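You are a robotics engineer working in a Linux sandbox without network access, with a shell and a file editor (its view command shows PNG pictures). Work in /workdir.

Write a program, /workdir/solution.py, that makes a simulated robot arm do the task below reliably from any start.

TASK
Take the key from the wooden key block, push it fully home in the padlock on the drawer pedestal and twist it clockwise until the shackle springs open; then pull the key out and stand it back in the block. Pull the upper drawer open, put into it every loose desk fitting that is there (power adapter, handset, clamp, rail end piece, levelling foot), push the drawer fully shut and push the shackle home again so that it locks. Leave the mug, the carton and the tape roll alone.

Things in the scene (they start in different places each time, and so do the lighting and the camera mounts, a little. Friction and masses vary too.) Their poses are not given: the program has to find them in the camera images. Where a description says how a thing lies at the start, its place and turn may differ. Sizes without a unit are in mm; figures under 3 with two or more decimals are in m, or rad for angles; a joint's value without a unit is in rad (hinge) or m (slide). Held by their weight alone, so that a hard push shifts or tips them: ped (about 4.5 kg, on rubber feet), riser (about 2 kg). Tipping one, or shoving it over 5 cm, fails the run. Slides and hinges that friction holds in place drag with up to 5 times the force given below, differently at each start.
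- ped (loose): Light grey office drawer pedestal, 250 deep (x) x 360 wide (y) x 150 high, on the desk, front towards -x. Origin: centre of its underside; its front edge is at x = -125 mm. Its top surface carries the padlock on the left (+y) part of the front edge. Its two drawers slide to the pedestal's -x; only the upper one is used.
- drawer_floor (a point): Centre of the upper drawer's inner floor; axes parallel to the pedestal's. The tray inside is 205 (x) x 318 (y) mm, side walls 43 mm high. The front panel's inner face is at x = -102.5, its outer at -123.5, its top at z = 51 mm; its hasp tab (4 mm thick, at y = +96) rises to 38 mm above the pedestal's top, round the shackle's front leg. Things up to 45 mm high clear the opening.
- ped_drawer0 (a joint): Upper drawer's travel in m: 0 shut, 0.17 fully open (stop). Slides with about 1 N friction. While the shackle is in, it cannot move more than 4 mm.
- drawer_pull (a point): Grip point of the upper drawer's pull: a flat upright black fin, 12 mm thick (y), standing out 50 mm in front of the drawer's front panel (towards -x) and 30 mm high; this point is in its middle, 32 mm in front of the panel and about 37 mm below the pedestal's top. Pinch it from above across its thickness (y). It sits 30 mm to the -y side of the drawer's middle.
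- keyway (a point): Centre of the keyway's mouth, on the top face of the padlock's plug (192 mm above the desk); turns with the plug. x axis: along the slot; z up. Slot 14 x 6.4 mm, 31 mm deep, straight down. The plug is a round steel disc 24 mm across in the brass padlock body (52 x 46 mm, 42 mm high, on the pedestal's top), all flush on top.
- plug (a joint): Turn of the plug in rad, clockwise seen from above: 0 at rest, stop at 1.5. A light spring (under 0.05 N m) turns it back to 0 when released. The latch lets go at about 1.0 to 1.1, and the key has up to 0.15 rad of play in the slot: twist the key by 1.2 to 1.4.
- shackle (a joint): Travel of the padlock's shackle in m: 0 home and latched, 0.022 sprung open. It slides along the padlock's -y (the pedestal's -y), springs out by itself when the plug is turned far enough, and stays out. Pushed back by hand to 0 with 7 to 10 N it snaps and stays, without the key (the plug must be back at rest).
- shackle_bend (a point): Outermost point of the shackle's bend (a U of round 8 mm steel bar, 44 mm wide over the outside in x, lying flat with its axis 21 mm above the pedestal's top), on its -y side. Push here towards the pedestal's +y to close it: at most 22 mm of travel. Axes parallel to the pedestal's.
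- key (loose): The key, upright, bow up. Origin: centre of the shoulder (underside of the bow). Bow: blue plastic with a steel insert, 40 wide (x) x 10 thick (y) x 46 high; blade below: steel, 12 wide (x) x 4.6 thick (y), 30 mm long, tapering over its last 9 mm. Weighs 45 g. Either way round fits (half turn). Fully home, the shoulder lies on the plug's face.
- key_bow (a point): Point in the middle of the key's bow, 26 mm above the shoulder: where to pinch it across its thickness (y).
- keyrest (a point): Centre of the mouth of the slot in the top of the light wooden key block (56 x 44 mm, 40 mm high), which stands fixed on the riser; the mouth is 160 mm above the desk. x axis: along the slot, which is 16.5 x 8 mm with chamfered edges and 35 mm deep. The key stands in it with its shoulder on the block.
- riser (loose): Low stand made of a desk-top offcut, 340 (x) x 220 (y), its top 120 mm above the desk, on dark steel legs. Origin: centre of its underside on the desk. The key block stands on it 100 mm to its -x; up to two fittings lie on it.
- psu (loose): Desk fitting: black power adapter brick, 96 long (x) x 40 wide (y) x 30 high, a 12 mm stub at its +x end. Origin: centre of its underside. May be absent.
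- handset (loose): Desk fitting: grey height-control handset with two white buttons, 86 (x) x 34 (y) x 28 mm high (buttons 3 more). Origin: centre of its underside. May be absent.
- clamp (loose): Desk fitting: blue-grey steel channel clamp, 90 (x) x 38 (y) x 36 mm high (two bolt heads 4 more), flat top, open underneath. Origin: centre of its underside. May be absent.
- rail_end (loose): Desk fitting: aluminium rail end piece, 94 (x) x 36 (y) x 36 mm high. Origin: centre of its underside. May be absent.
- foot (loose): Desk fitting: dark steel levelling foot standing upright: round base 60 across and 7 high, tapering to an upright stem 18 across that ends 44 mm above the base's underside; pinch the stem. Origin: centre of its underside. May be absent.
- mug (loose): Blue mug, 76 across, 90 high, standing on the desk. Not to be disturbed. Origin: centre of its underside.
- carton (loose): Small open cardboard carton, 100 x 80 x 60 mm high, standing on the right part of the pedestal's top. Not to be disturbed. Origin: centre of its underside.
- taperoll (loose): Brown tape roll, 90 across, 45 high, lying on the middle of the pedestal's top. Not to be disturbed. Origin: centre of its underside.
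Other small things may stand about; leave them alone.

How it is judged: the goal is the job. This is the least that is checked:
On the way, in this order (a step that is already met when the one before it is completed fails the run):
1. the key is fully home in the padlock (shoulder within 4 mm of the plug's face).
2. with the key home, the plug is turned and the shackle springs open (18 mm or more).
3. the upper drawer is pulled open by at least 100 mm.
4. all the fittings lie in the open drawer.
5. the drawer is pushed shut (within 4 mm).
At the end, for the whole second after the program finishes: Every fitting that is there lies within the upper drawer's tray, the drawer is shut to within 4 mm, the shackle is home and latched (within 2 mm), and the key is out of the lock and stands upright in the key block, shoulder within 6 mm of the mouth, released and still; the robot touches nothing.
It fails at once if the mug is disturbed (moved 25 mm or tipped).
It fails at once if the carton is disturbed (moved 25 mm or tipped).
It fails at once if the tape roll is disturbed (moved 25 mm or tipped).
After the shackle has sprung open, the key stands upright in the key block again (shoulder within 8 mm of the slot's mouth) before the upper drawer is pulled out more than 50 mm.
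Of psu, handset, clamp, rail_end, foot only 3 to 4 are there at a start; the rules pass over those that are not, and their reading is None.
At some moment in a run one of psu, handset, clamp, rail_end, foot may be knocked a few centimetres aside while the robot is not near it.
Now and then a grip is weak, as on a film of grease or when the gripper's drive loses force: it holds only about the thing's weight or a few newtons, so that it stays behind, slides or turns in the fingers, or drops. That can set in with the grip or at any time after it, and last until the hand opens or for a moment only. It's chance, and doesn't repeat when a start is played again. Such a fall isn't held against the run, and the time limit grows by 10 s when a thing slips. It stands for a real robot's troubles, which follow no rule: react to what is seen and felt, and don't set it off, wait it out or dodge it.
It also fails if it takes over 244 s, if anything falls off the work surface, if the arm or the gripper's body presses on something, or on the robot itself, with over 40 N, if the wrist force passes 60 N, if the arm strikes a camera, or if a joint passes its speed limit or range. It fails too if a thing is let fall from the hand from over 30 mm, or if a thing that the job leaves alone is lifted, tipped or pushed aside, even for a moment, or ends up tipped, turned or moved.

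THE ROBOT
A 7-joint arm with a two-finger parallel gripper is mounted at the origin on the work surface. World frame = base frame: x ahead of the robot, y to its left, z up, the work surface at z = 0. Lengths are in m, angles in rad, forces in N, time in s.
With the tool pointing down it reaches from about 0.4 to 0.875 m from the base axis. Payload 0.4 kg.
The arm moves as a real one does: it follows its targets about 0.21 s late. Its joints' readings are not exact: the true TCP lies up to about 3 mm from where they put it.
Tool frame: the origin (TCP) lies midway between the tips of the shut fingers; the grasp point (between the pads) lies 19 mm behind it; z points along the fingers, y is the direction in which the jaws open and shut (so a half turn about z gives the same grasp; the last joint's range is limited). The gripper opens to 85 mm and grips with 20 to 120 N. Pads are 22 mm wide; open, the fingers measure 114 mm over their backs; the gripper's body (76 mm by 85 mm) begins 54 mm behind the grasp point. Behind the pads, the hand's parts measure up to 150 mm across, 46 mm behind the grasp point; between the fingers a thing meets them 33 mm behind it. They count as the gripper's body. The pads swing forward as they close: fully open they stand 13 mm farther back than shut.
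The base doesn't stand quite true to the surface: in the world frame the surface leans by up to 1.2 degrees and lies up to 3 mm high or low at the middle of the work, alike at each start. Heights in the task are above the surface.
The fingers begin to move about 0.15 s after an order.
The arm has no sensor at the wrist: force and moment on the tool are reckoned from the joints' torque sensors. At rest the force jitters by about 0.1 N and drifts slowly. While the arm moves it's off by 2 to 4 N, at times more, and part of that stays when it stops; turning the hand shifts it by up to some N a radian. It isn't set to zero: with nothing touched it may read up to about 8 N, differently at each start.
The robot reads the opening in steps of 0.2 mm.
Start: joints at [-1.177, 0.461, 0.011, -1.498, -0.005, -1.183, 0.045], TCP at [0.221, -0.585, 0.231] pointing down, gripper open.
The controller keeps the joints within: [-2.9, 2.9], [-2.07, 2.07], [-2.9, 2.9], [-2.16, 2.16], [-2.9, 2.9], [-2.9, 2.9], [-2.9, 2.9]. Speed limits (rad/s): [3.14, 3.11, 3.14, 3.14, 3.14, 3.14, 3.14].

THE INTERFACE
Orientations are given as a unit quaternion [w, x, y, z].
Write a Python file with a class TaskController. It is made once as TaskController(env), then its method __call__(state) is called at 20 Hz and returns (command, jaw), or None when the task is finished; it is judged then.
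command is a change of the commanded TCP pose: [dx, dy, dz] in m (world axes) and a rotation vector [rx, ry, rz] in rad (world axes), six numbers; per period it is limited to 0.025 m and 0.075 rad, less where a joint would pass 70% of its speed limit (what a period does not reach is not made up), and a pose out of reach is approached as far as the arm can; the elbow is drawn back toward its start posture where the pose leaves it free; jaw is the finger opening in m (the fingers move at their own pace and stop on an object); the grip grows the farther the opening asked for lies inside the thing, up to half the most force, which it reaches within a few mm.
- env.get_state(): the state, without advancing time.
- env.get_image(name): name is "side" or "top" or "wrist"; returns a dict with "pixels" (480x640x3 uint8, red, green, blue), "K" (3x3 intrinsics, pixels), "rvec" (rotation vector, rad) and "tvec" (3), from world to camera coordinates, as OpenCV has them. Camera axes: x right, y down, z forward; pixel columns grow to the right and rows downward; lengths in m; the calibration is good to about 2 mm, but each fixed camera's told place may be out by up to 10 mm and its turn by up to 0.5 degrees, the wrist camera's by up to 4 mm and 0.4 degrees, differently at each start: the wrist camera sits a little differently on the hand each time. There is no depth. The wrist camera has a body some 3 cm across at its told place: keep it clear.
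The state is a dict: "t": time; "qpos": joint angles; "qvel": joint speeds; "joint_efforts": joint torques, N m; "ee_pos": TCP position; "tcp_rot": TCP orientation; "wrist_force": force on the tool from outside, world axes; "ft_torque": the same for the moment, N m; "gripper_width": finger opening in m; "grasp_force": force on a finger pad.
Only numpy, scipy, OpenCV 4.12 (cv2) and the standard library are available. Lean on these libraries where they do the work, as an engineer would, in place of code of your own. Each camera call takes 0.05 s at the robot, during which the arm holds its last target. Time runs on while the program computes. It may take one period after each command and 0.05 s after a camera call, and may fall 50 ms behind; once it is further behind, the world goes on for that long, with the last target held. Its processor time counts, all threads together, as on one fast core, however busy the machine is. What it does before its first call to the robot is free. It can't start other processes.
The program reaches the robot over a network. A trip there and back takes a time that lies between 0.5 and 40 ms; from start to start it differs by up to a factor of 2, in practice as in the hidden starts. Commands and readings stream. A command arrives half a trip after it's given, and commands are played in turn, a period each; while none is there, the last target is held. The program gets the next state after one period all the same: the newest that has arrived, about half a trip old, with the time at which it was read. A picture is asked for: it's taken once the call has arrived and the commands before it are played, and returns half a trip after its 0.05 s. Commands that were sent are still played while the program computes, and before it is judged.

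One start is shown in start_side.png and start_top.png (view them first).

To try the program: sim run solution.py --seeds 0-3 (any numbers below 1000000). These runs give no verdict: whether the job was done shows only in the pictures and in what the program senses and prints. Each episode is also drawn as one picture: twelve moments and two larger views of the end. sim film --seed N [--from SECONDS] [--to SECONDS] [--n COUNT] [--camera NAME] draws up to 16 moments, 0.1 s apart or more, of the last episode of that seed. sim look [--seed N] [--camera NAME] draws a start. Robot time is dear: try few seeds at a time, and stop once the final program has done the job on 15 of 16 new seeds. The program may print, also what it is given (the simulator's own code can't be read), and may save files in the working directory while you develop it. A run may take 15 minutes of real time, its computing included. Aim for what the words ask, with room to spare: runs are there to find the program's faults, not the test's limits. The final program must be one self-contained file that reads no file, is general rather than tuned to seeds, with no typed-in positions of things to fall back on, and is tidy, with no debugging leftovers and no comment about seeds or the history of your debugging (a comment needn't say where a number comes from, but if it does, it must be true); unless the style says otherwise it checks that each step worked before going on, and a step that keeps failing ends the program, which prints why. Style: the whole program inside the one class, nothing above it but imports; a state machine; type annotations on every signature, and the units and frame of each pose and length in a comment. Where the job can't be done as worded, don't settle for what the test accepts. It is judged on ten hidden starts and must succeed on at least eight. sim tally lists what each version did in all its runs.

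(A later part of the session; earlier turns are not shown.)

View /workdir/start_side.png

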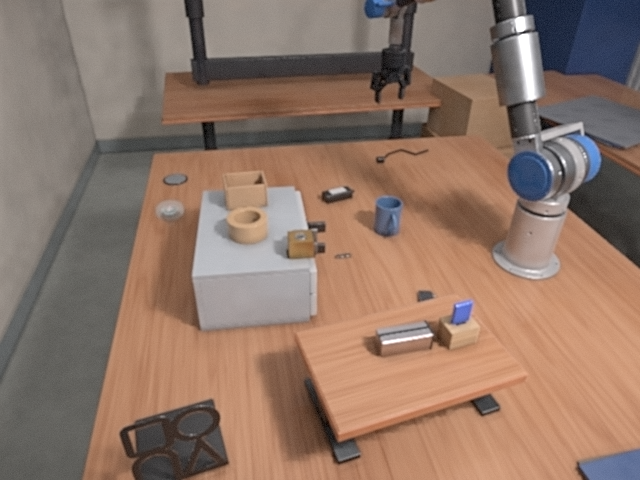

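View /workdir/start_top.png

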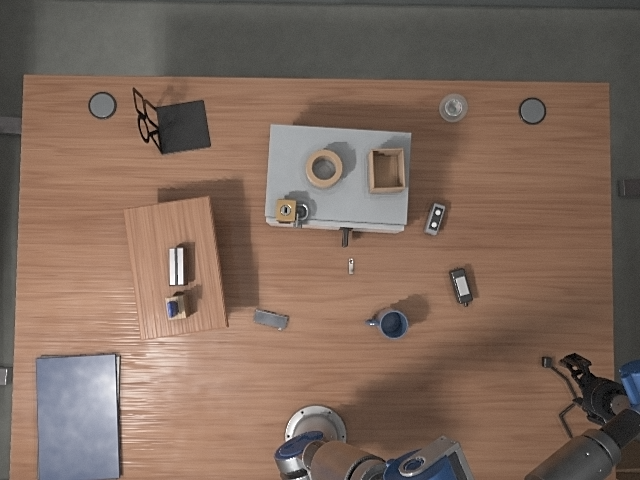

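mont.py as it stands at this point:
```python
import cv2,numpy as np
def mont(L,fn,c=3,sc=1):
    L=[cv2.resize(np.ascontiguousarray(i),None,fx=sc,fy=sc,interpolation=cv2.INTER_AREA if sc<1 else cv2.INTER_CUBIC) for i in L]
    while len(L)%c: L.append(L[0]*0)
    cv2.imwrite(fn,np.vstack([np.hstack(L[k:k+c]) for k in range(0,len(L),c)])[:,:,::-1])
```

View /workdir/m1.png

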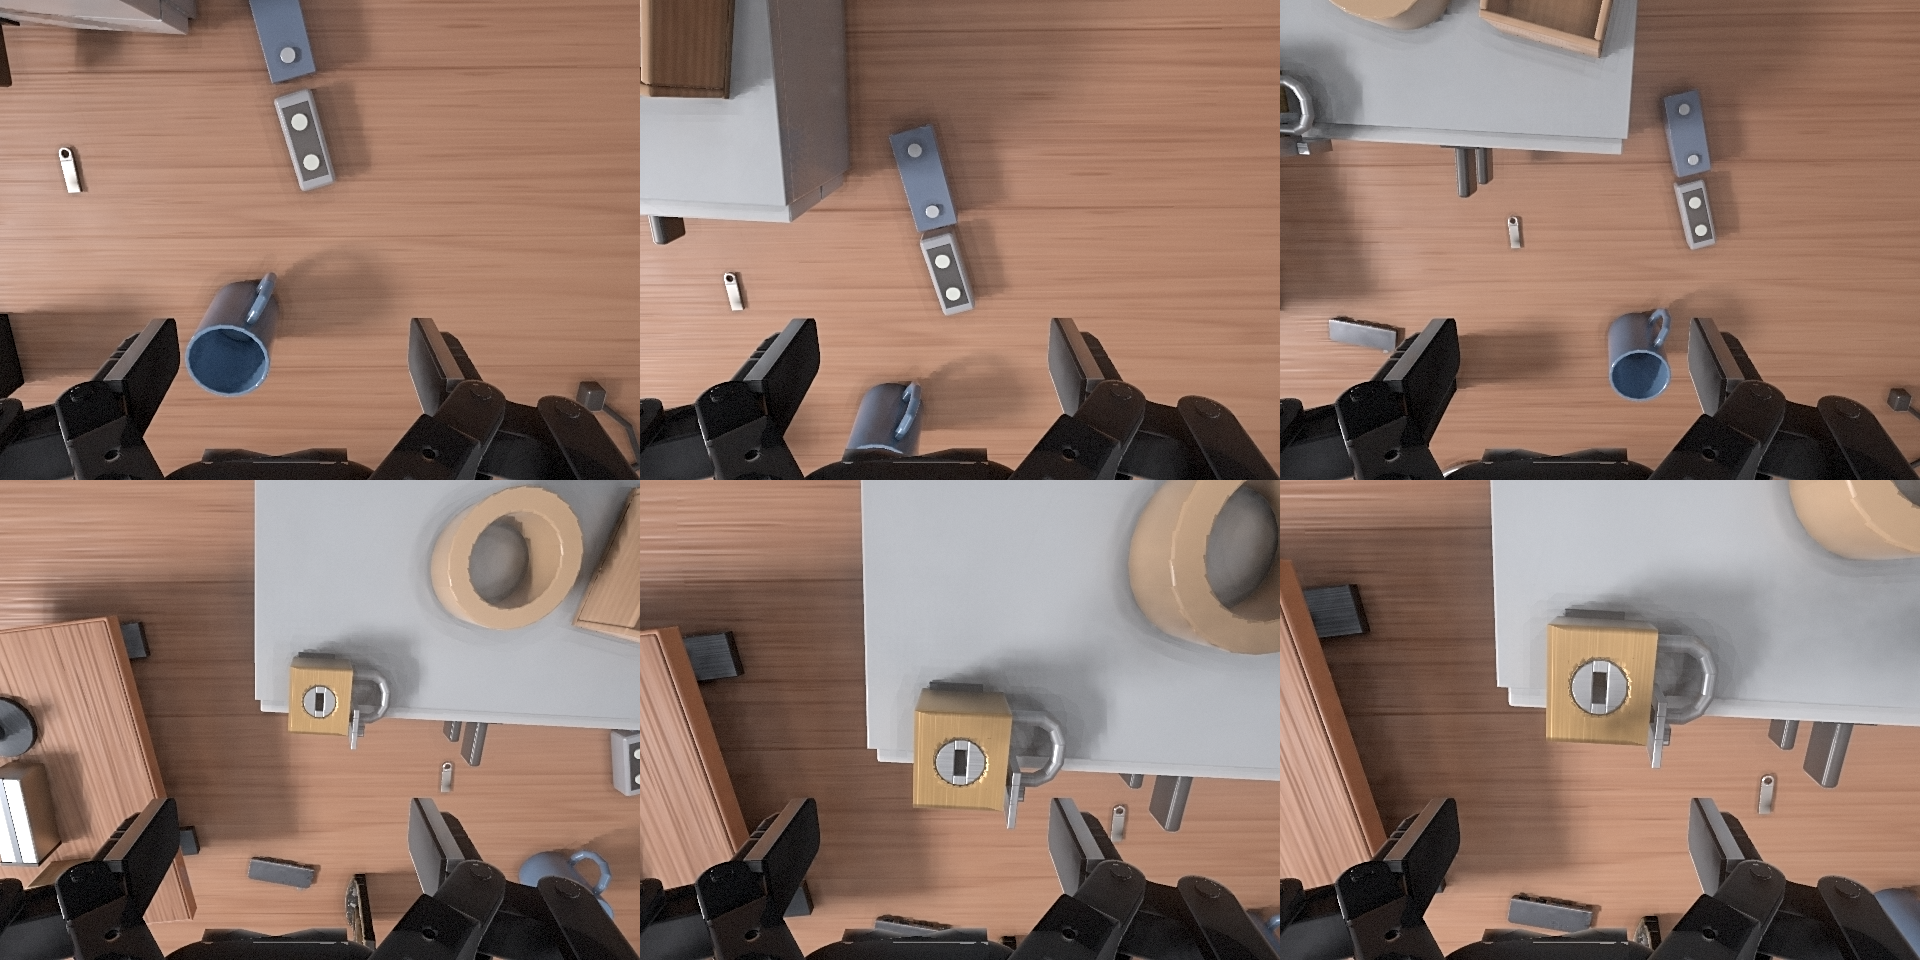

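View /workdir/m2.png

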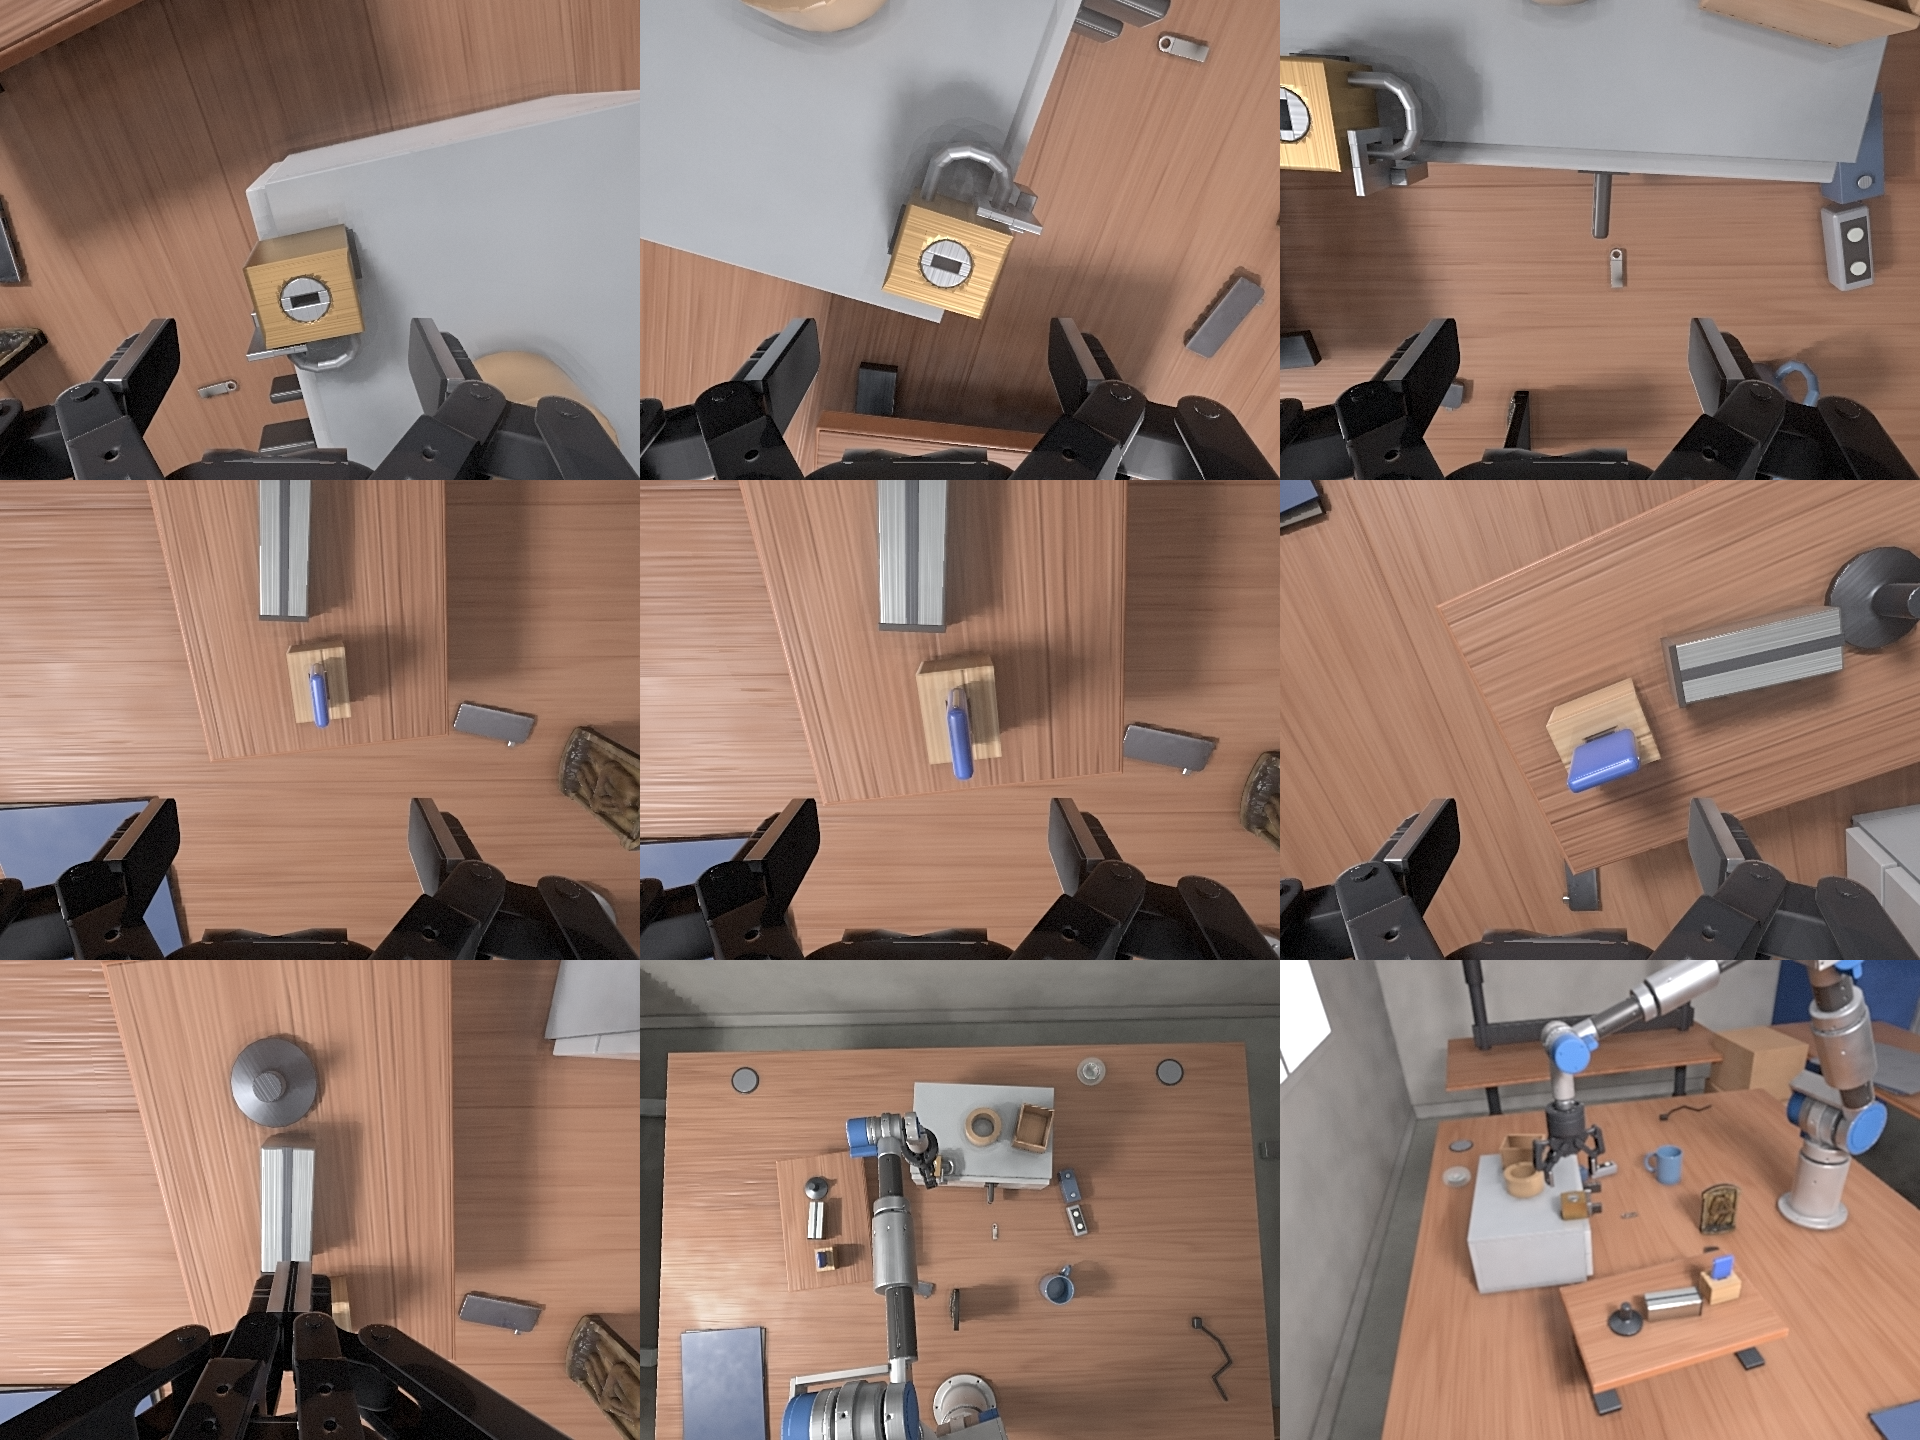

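```bash
cd /workdir; cat > an.py <<'E'
import pickle,cv2,numpy as np,glob
from mont import mont
from scipy.spatial.transform import Rotation as R
from scipy.optimize import least_squares
np.set_printoptions(precision=4,suppress=True,linewidth=150)
def cam(i):
    Rc=cv2.Rodrigues(np.array(i['rvec'],float))[0]; return Rc.T,-Rc.T@np.array(i['tvec'])
def cal(i,c):
    Rw,p=cam(i); return Rw@R.from_rotvec(c[3:6]).as_matrix(),p+Rw@c[:3]
def proj(i,P,c=np.zeros(6)):
    Rw,p=cal(i,c); q=(np.atleast_2d(P)-p)@Rw@np.array(i['K']).T; return q[:,:2]/q[:,2:]
def back(i,uv,z,c=np.zeros(6)):
    Rw,p=cal(i,c); d=Rw@np.linalg.solve(i['K'],[uv[0],uv[1],1]); return p+d*(z-p[2])/d[2]
def ortho(i,P,yaw,hx,hy,res,c=np.zeros(6)):
    x,y=np.meshgrid(np.arange(-round(hx/res),round(hx/res)+1)*res,np.arange(-round(hy/res),round(hy/res)+1)*res)
    W=np.c_[x.ravel(),y.ravel(),0*x.ravel()]@R.from_euler('z',yaw).as_matrix().T+P
    uv=proj(i,W,c).reshape(*x.shape,2).astype('f4')
    return cv2.remap(i['pixels'],uv,None,cv2.INTER_LINEAR)
def load(f):
    log,ims=pickle.load(open(f,'rb')); return log,{t:i for t,s,i in ims}
LOCK={'34347':[.6193,.1009,.192],'14561':[.6366,.0815,.192],'72067':[.6279,.1278,.192]}
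E
cat > a1.py <<'E'
from an import *
L=[];out={}
for s,P in LOCK.items():
    log,D=load(f'd/v_{s}.pkl'); obs=[]
    for k in 'l1 l2 l3 l4 l5'.split():
        o=ortho(D[k],P,0,.04,.04,.00025); L.append(o)
        f=o.astype('f4'); sat=(f[...,0]-f[...,2])/(f[...,0]+f[...,2]+10)
        x,y=np.meshgrid(*[np.arange(-70,71)*.25]*2); T=np.clip((np.hypot(x,y)-12.4)*2,-1,1).astype('f4')
        m=cv2.matchTemplate(sat,T,cv2.TM_CCOEFF_NORMED); _,v,_,l=cv2.minMaxLoc(m)
        g=f[l[1]:l[1]+141,l[0]:l[0]+141].mean(2); ins=np.hypot(x,y)<10
        th=(np.percentile(g[ins],10)+np.percentile(g[ins],70))/2
        dk=cv2.morphologyEx(((g<th)&ins).astype('u1'),cv2.MORPH_OPEN,np.ones((5,5)))>0
        q=P+np.r_[(np.array(l)+70-160)*.00025+np.array([x[dk].mean(),y[dk].mean()])/1e3,0]
        print(k,round(v,2),q,x[dk].mean().round(2),y[dk].mean().round(2),dk.sum()/16)
        obs.append((D[k],proj(D[k],q)[0]))
    def res(p): return np.r_[np.concatenate([proj(i,p[:3],p[3:])[0]-u for i,u in obs]),p[3:6]/.003*.3,p[6:]/.004*.3]
    r=least_squares(res,np.r_[P,np.zeros(6)],x_scale=.001); print(r.x,r.fun); out[s]=r.x
pickle.dump(out,open('d/cal.pkl','wb'))
mont(L,'m1.png',5)
t=np.array([l[0]['t'] for l in log]); p=np.array([l[0]['ee_pos'] for l in log]); c=np.array([l[1] for l in log]); F=np.array([l[0]['wrist_force'] for l in log])
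for k in range(125,165): print(round(t[k],3),c[k],p[k],F[k].round(1))
print([round(l[0]['gripper_width'],4) for l in log[-28:]],[round(l[0]['grasp_force'],1) for l in log[-10:]])
E
python3 a1.py
```

View /workdir/m1.png

```text
l1 0.96 [0.6113 0.0977 0.192 ] 0.28 -0.2 89.25
l2 0.97 [0.6099 0.0973 0.192 ] 0.11 -0.15 96.0625
l3 0.98 [0.6107 0.0977 0.192 ] -0.13 0.02 93.875
l4 0.98 [0.6153 0.0947 0.192 ] -0.02 -0.2 91.875
l5 0.98 [0.6111 0.103  0.192 ] 0.06 0.09 89.8125
[ 0.6144  0.0995  0.1963 -0.0023 -0.0031 -0.001  -0.0043  0.0007  0.0053] [ 0.1587  0.1755 -0.2002 -0.1595  0.2769 -0.1227 -0.1778 -0.0025 -0.0475  0.1682 -0.2278 -0.3128 -0.0994 -0.3224  0.054   0.4001]
l1 0.96 [0.634  0.0726 0.192 ] -0.11 0.11 85.8125
l2 0.98 [0.6327 0.0727 0.192 ] -0.17 0.18 88.8125
l3 0.97 [0.6333 0.073  0.192 ] -0.26 0.0 93.0
l4 0.99 [0.6339 0.0679 0.192 ] -0.15 -0.07 89.125
l5 0.97 [0.6369 0.0749 0.192 ] -0.23 0.15 96.875
[ 0.6363  0.0713  0.196   0.0019 -0.0026 -0.0009 -0.0045 -0.002   0.0044] [ 0.0055  0.1924  0.028  -0.083   0.3051 -0.1211 -0.2212 -0.1169 -0.1453  0.1928  0.188  -0.2616 -0.0862 -0.3338 -0.1497  0.3265]
l1 0.95 [0.6156 0.1227 0.192 ] -0.27 0.11 89.875
l2 0.96 [0.6144 0.1232 0.192 ] -0.05 -0.14 94.0625
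l3 0.97 [0.6149 0.1234 0.192 ] -0.04 -0.14 89.0625
l4 0.97 [0.6196 0.1204 0.192 ] -0.08 -0.14 88.8125
l5 0.97 [0.6156 0.1287 0.192 ] -0.03 0.2 87.75
[ 0.6189  0.1252  0.1955 -0.0012 -0.0036 -0.0012 -0.0045 -0.0043  0.002 ] [-0.0958  0.1897  0.0386 -0.0839  0.1896 -0.146  -0.1415 -0.0226 -0.0514  0.1262 -0.1221 -0.3564 -0.1166 -0.3412 -0.3229  0.1526]
6.717 [0.6279 0.1278 0.342 ] [0.6223 0.1084 0.3486] [ 0.1  1.  -5.5]
6.767 [0.6279 0.1278 0.342 ] [0.6239 0.1149 0.3477] [ 0.9  1.  -5.2]
6.817 [0.6279 0.1278 0.342 ] [0.6251 0.1196 0.3466] [ 0.7  0.7 -4.7]
6.867 [0.6279 0.1278 0.342 ] [0.6259 0.1232 0.3455] [ 0.5  0.7 -4.5]
6.917 [0.6279 0.1278 0.342 ] [0.6265 0.126  0.3447] [ 0.4  0.9 -4.7]
6.967 [0.6279 0.1278 0.342 ] [0.6269 0.1276 0.3441] [ 0.1  1.  -4.6]
7.017 [0.6279 0.1278 0.342 ] [0.6272 0.1279 0.3438] [ 0.   0.6 -4.2]
7.067 [0.6279 0.1278 0.342 ] [0.6276 0.1275 0.3436] [-0.1  0.4 -4.5]
7.117 [0.6279 0.1278 0.342 ] [0.6279 0.1268 0.3435] [-0.3  0.3 -4.4]
7.167 [0.6279 0.1278 0.342 ] [0.628  0.1266 0.3434] [-0.3  0.6 -4.3]
7.217 [0.6279 0.1278 0.342 ] [0.628  0.1267 0.3433] [-0.4  0.8 -4.2]
7.267 [0.6279 0.1278 0.342 ] [0.628  0.1268 0.3432] [-0.6  0.8 -4.1]
7.317 [0.6279 0.1278 0.342 ] [0.628  0.1269 0.3431] [-0.9  0.7 -4.3]
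7.367 [0.6279 0.1278 0.3389] [0.628 0.127 0.343] [-0.7  0.9 -4.2]
7.492 [0.6279 0.1278 0.3306] [0.628  0.1273 0.3429] [-0.7  0.9 -4.2]
7.542 [0.6279 0.1278 0.3182] [0.628  0.1273 0.3428] [-0.6  0.9 -4.3]
7.592 [0.6279 0.1278 0.3033] [0.6278 0.1273 0.3425] [-0.9  1.  -3.9]
7.642 [0.6279 0.1278 0.287 ] [0.6289 0.1276 0.3419] [-0.8  0.9 -3.3]
7.692 [0.6279 0.1278 0.2707] [0.6301 0.1278 0.3386] [-0.7  0.5 -3.1]
7.742 [0.6279 0.1278 0.2558] [0.6304 0.1279 0.3314] [-0.1  0.7 -3.4]
7.792 [0.6279 0.1278 0.2434] [0.6304 0.1279 0.3212] [-0.6  1.4 -4.4]
7.842 [0.6279 0.1278 0.2351] [0.6304 0.1279 0.3089] [-0.6  0.6 -4.3]
7.892 [0.6279 0.1278 0.232 ] [0.6304 0.1279 0.2952] [-0.1  0.2 -4.4]
7.942 [0.6279 0.1278 0.232 ] [0.6303 0.1279 0.2812] [-0.2 -0.2 -4.2]
7.992 [0.6279 0.1278 0.232 ] [0.63   0.1279 0.2679] [-0.1 -0.1 -4.7]
8.042 [0.6279 0.1278 0.232 ] [0.6295 0.1277 0.2565] [ 0.5  0.9 -5.3]
8.092 [0.6279 0.1278 0.232 ] [0.629  0.1277 0.2479] [-0.3  1.  -4.4]
8.142 [0.6279 0.1278 0.232 ] [0.6288 0.1276 0.2422] [-0.6  0.9 -4.4]
8.192 [0.6279 0.1278 0.232 ] [0.6287 0.1276 0.2387] [-0.3  0.7 -4.7]
8.242 [0.6279 0.1278 0.232 ] [0.6287 0.1276 0.2368] [-0.8  0.8 -4.4]
8.292 [0.6279 0.1278 0.232 ] [0.6287 0.1276 0.2358] [-0.6  0.9 -4.2]
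8.342 [0.6279 0.1278 0.232 ] [0.6287 0.1276 0.2352] [-0.7  0.7 -4.2]
8.392 [0.6279 0.1278 0.232 ] [0.6287 0.1276 0.2348] [-0.5  0.6 -4.1]
8.442 [0.6279 0.1278 0.232 ] [0.6286 0.1276 0.2345] [-0.2  0.5 -4.1]
8.492 [0.6279 0.1278 0.232 ] [0.6285 0.1276 0.2341] [-0.2  0.5 -4.2]
8.542 [0.6279 0.1278 0.232 ] [0.6284 0.1275 0.2339] [-0.4  0.6 -4.2]
8.592 [0.6279 0.1278 0.232 ] [0.6282 0.1275 0.2336] [-0.3  0.4 -4.4]
8.642 [0.6268 0.1278 0.2317] [0.6281 0.1275 0.2333] [-0.4  0.1 -4.2]
8.775 [0.6237 0.1278 0.231 ] [0.6277 0.1274 0.2327] [-0.2  0.2 -4.3]
8.825 [0.6192 0.1278 0.2298] [0.6276 0.1274 0.2325] [ 0.   0.1 -4.4]
[0.0, 0.0, 0.0, 0.0, 0.0, 0.0, 0.0, 0.0, 0.0, 0.0, 0.0, 0.0, 0.0, 0.0, 0.0, 0.0, 0.0, 0.0, 0.0, 0.0, 0.0, 0.0, 0.0, 0.0, 0.0, 0.0, 0.0, 0.0] [0.0, 0.0, 0.0, 0.0, 0.0, 0.0, 0.0, 0.0, 0.0, 0.0]
```

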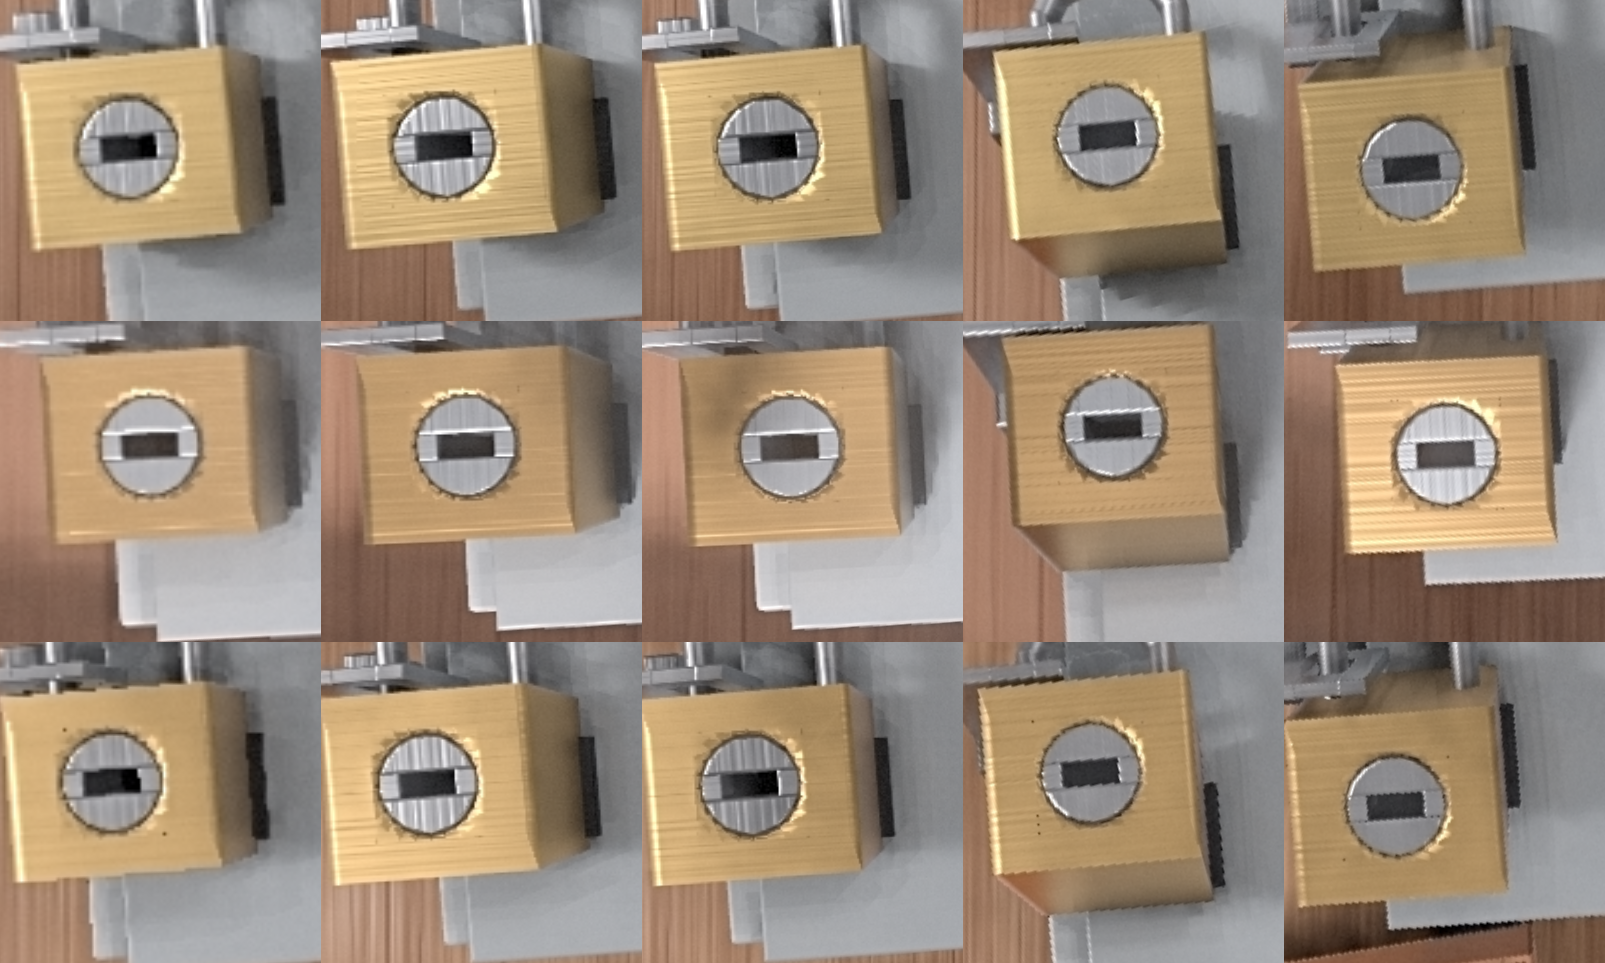

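```bash
cd /workdir; cat > a2.py <<'E'
from an import *
C=pickle.load(open('d/cal.pkl','rb'))
L=[];M=[];K=[]
for s,key in zip(LOCK,[[.374,.374],[.403,.352],[.412,.371]]):
    log,D=load(f'd/v_{s}.pkl'); c=C[s][3:]
    L.append(ortho(D['f2'],[.54,-.33,.031],0,.15,.07,.0005,c))
    L.append(ortho(D['f1'],[.47,-.33,.031],0,.15,.07,.0005,c))
    L.append(ortho(D['r1'],[key[0]+.12,key[1],.16],0,.15,.07,.0005,c))
    for k in ('k1','k2','k3'): K.append(cv2.resize(D[k]['pixels'][150:330,230:420],None,fx=3,fy=3,interpolation=cv2.INTER_CUBIC))
mont(L,'m1.png',3); mont(K,'m2.png',3)
E
python3 a2.py
```

View /workdir/m1.png

View /workdir/m2.png

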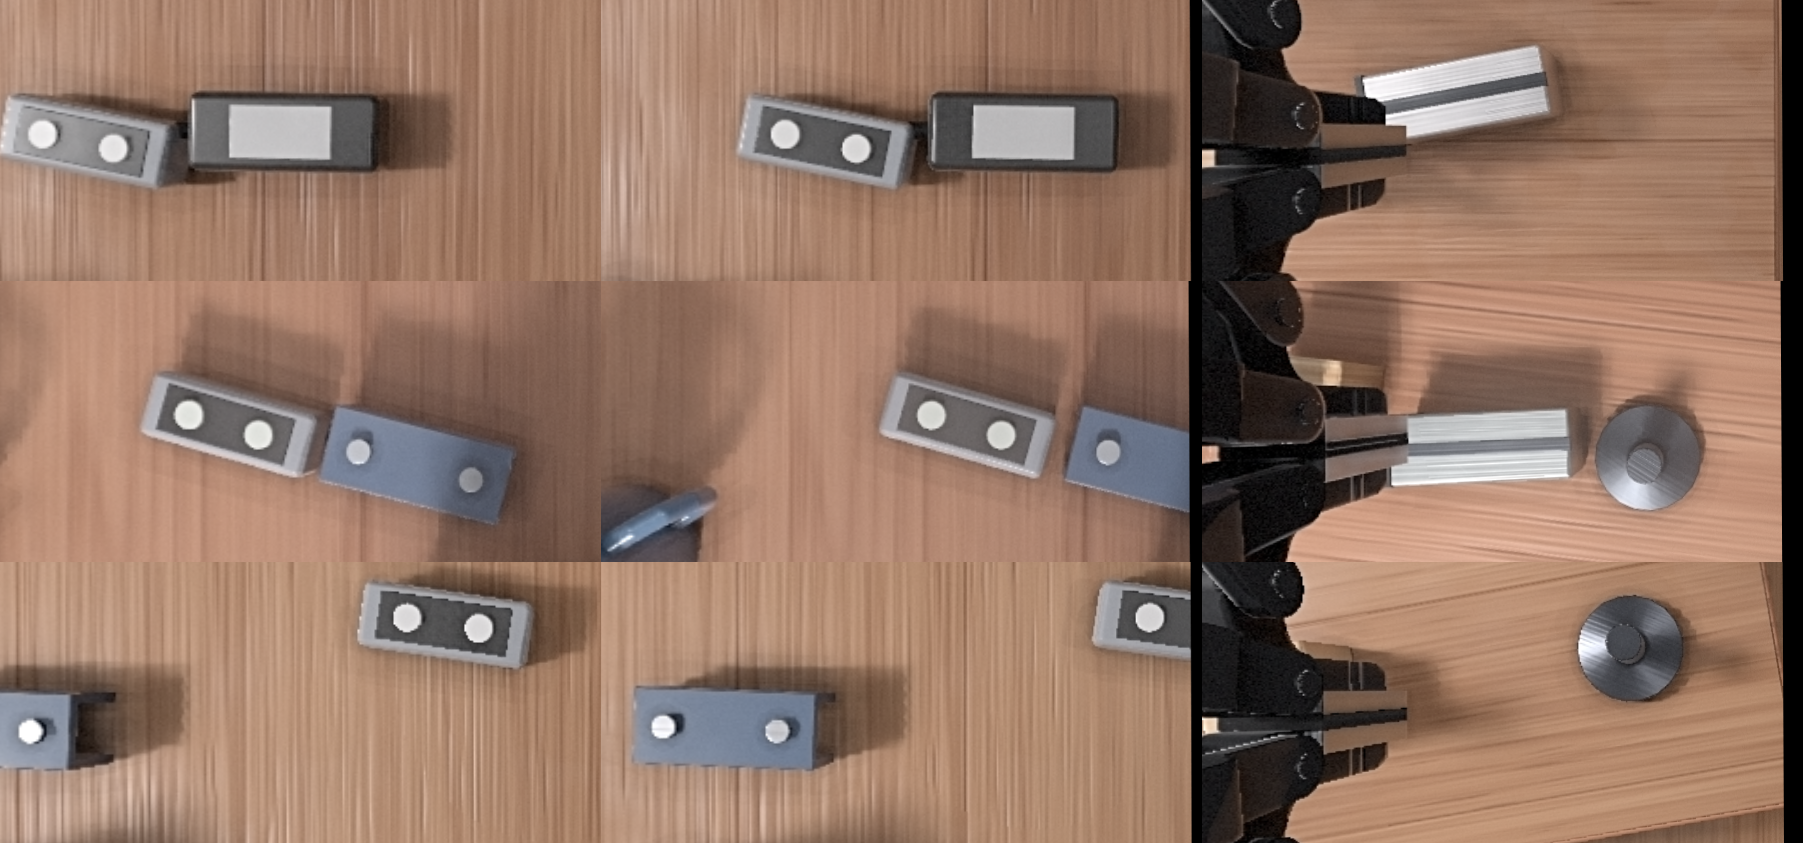

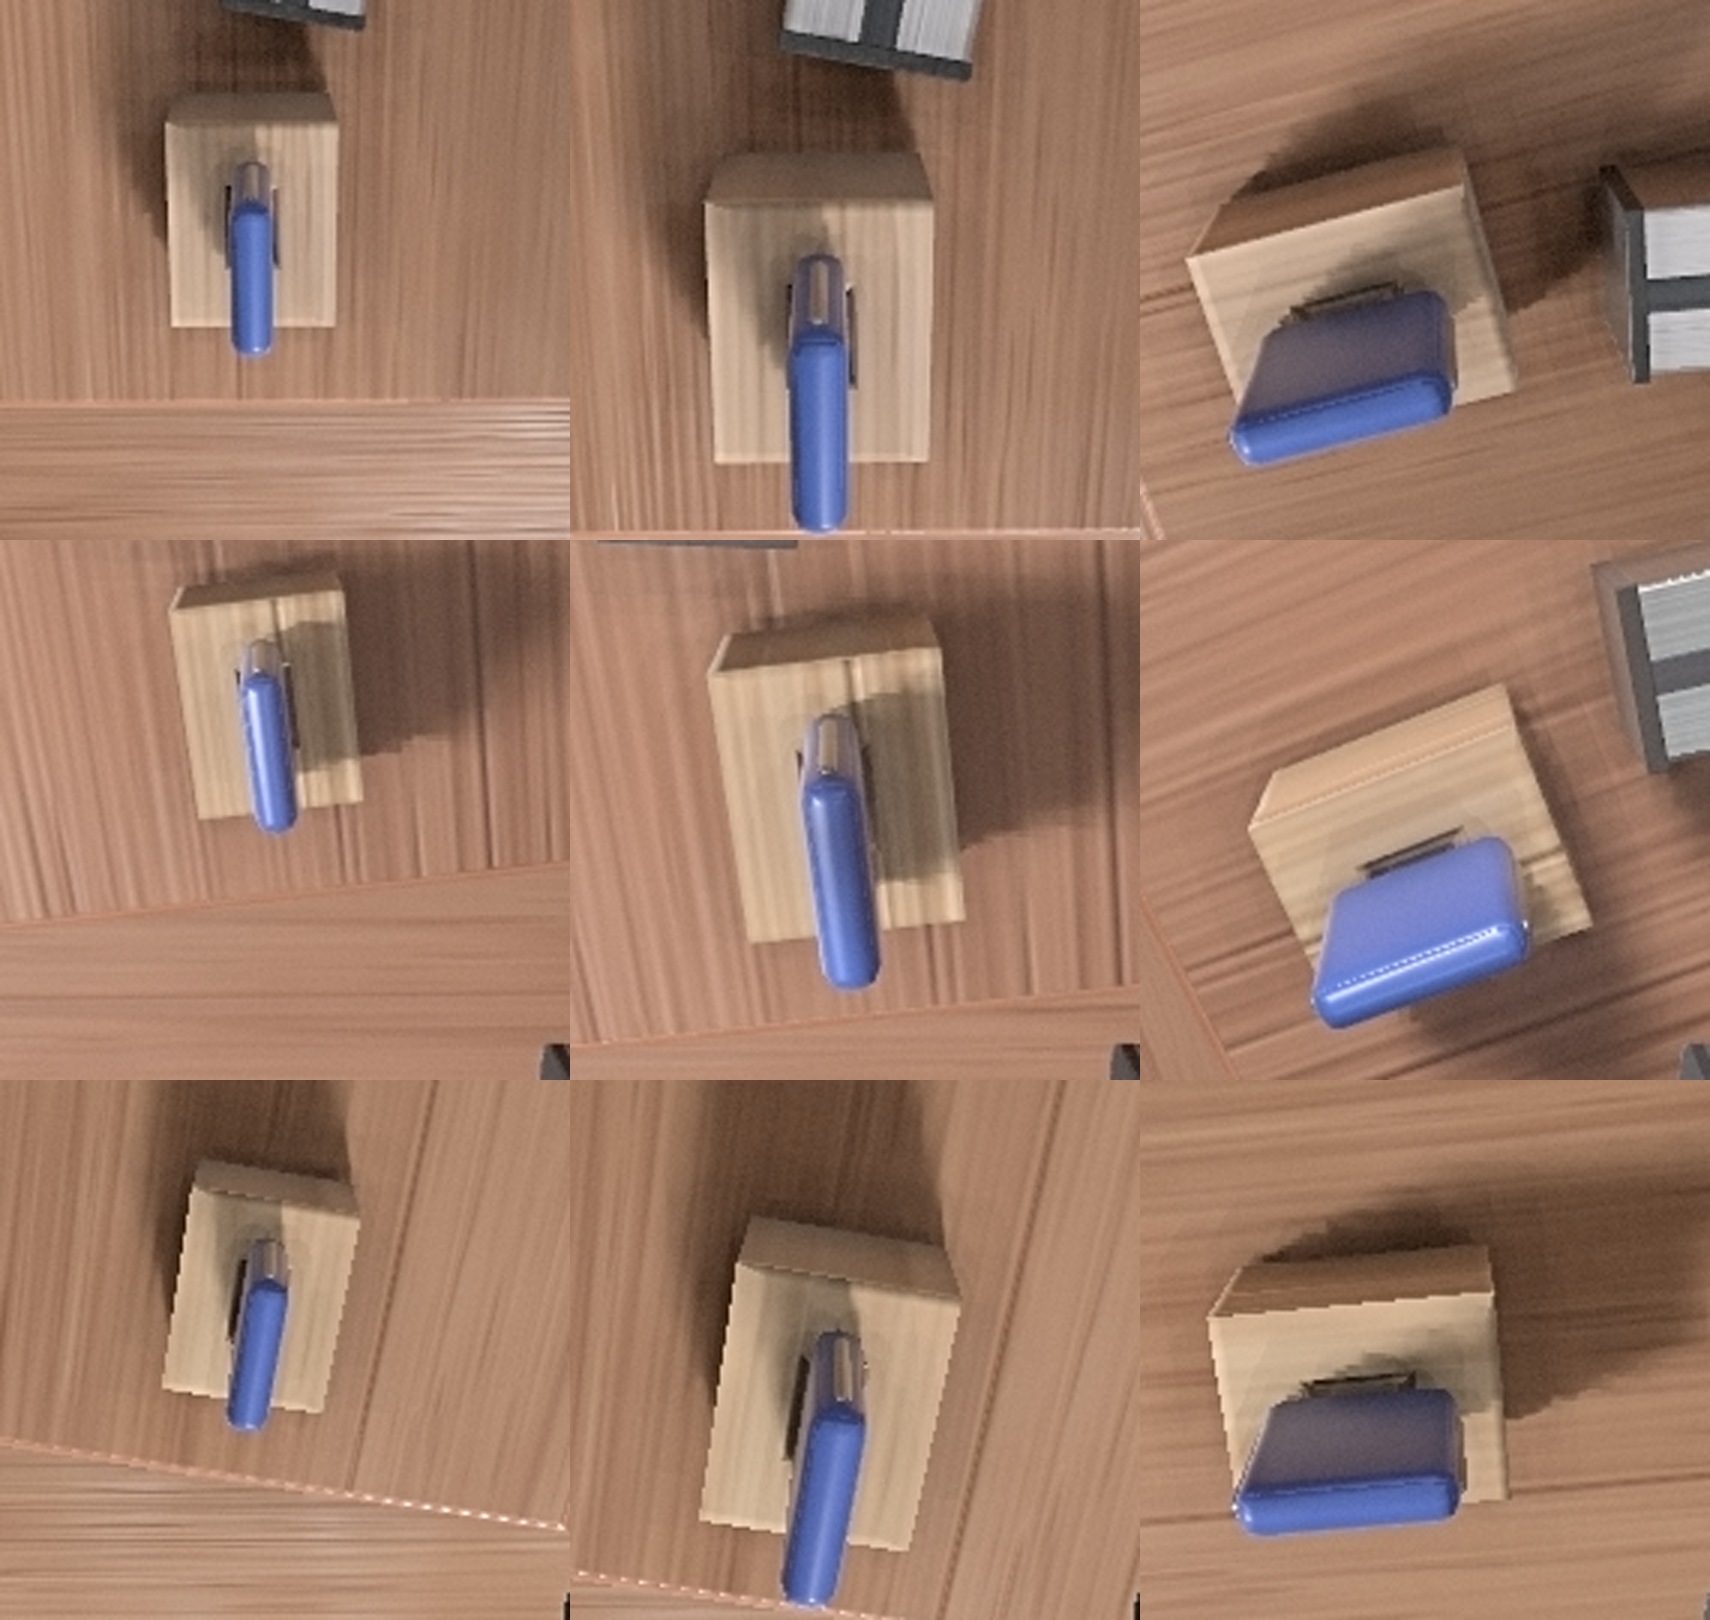

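```bash
cd /workdir; cat > a3.py <<'E'
from an import *
C=pickle.load(open('d/cal.pkl','rb'))
L=[]
for s in LOCK:
    log,D=load(f'd/v_{s}.pkl'); c=C[s][3:]; pts=[]
    for a,b in [('f1','f2'),('f1','f3'),('l2','l3'),('l2','pull'),('k2','r1'),('k1','r1'),('l1','l3'),('f3','pull')]:
        for u in range(60,600,60):
            for v in range(40,300,50):
                P=back(D[a],(u,v),0,c); q=proj(D[b],P,c)[0]
                if not(30<q[0]<610 and 30<q[1]<420): continue
                zs=np.arange(-.015,.02,.0005); sc=[]
                for z in zs:
                    A,B=[ortho(D[k],[P[0],P[1],z],0,.025,.025,.001,c)[...,1].astype('f4') for k in (a,b)]
                    A-=cv2.GaussianBlur(A,(0,0),3);B-=cv2.GaussianBlur(B,(0,0),3)
                    sc.append((A*B).sum()/np.sqrt((A*A).sum()*(B*B).sum()+1))
                k=np.argmax(sc)
                if sc[k]>.75 and 0<k<len(zs)-1: pts.append([P[0],P[1],zs[k]])
    pts=np.array(pts)
    r=least_squares(lambda p:p[0]+p[1]*(pts[:,0]-.55)+p[2]*pts[:,1]-pts[:,2],[0,0,0],loss='cauchy',f_scale=.001)
    print(len(pts),r.x,np.median(abs(r.fun)),pts.min(0),pts.max(0))
    yaw={'34347':-.075,'14561':-.03,'72067':-.075}[s]
    K=C[s][:3]; Rz=R.from_euler('z',yaw)
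    for k,o in (('l1',[0,-.06,-.042]),('pull',[0,-.155,-.064])):
        im=ortho(D[k],K+Rz.apply(o),yaw,.125,.175,.0005,c)
        im[::20,::4]=(0,255,0); im[::4,::20]=(0,255,0); im[350,::2]=(255,0,0); im[::2,250]=(255,0,0); L.append(im)
mont(L[0::2]+L[1::2],'m1.png',3)
E
python3 a3.py
```

View /workdir/m1.png

```text
99 [ 0.0034  0.0167 -0.001 ] 0.0010647979434514803 [ 0.2381 -0.5676 -0.0145] [0.717  0.6967 0.0075]
48 [ 0.0024  0.0147 -0.0017] 0.0010729727285994151 [ 0.2621 -0.5616 -0.0075] [0.7341 0.6727 0.005 ]
115 [ 0.0012  0.0169 -0.0012] 0.0008162275337364233 [ 0.3401 -0.5659 -0.009 ] [0.7259 0.6697 0.017 ]
```

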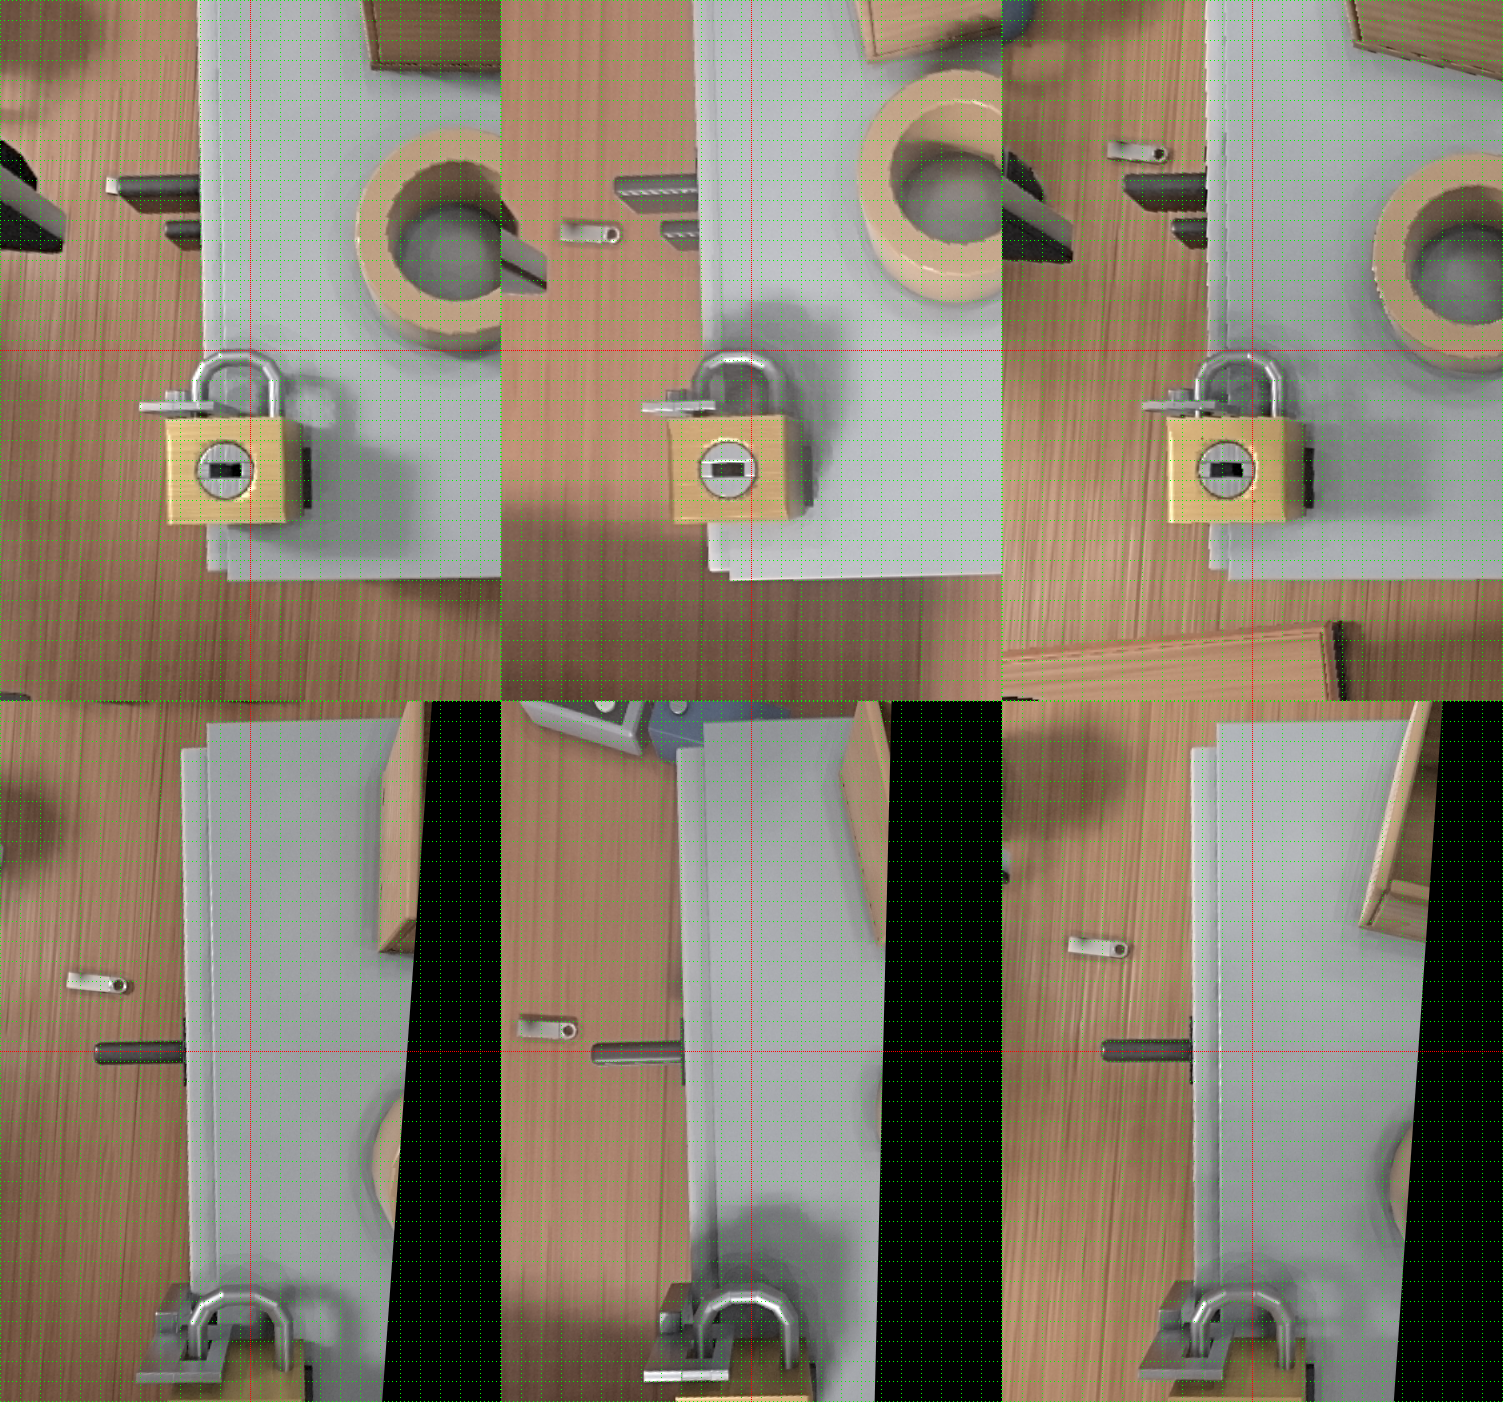

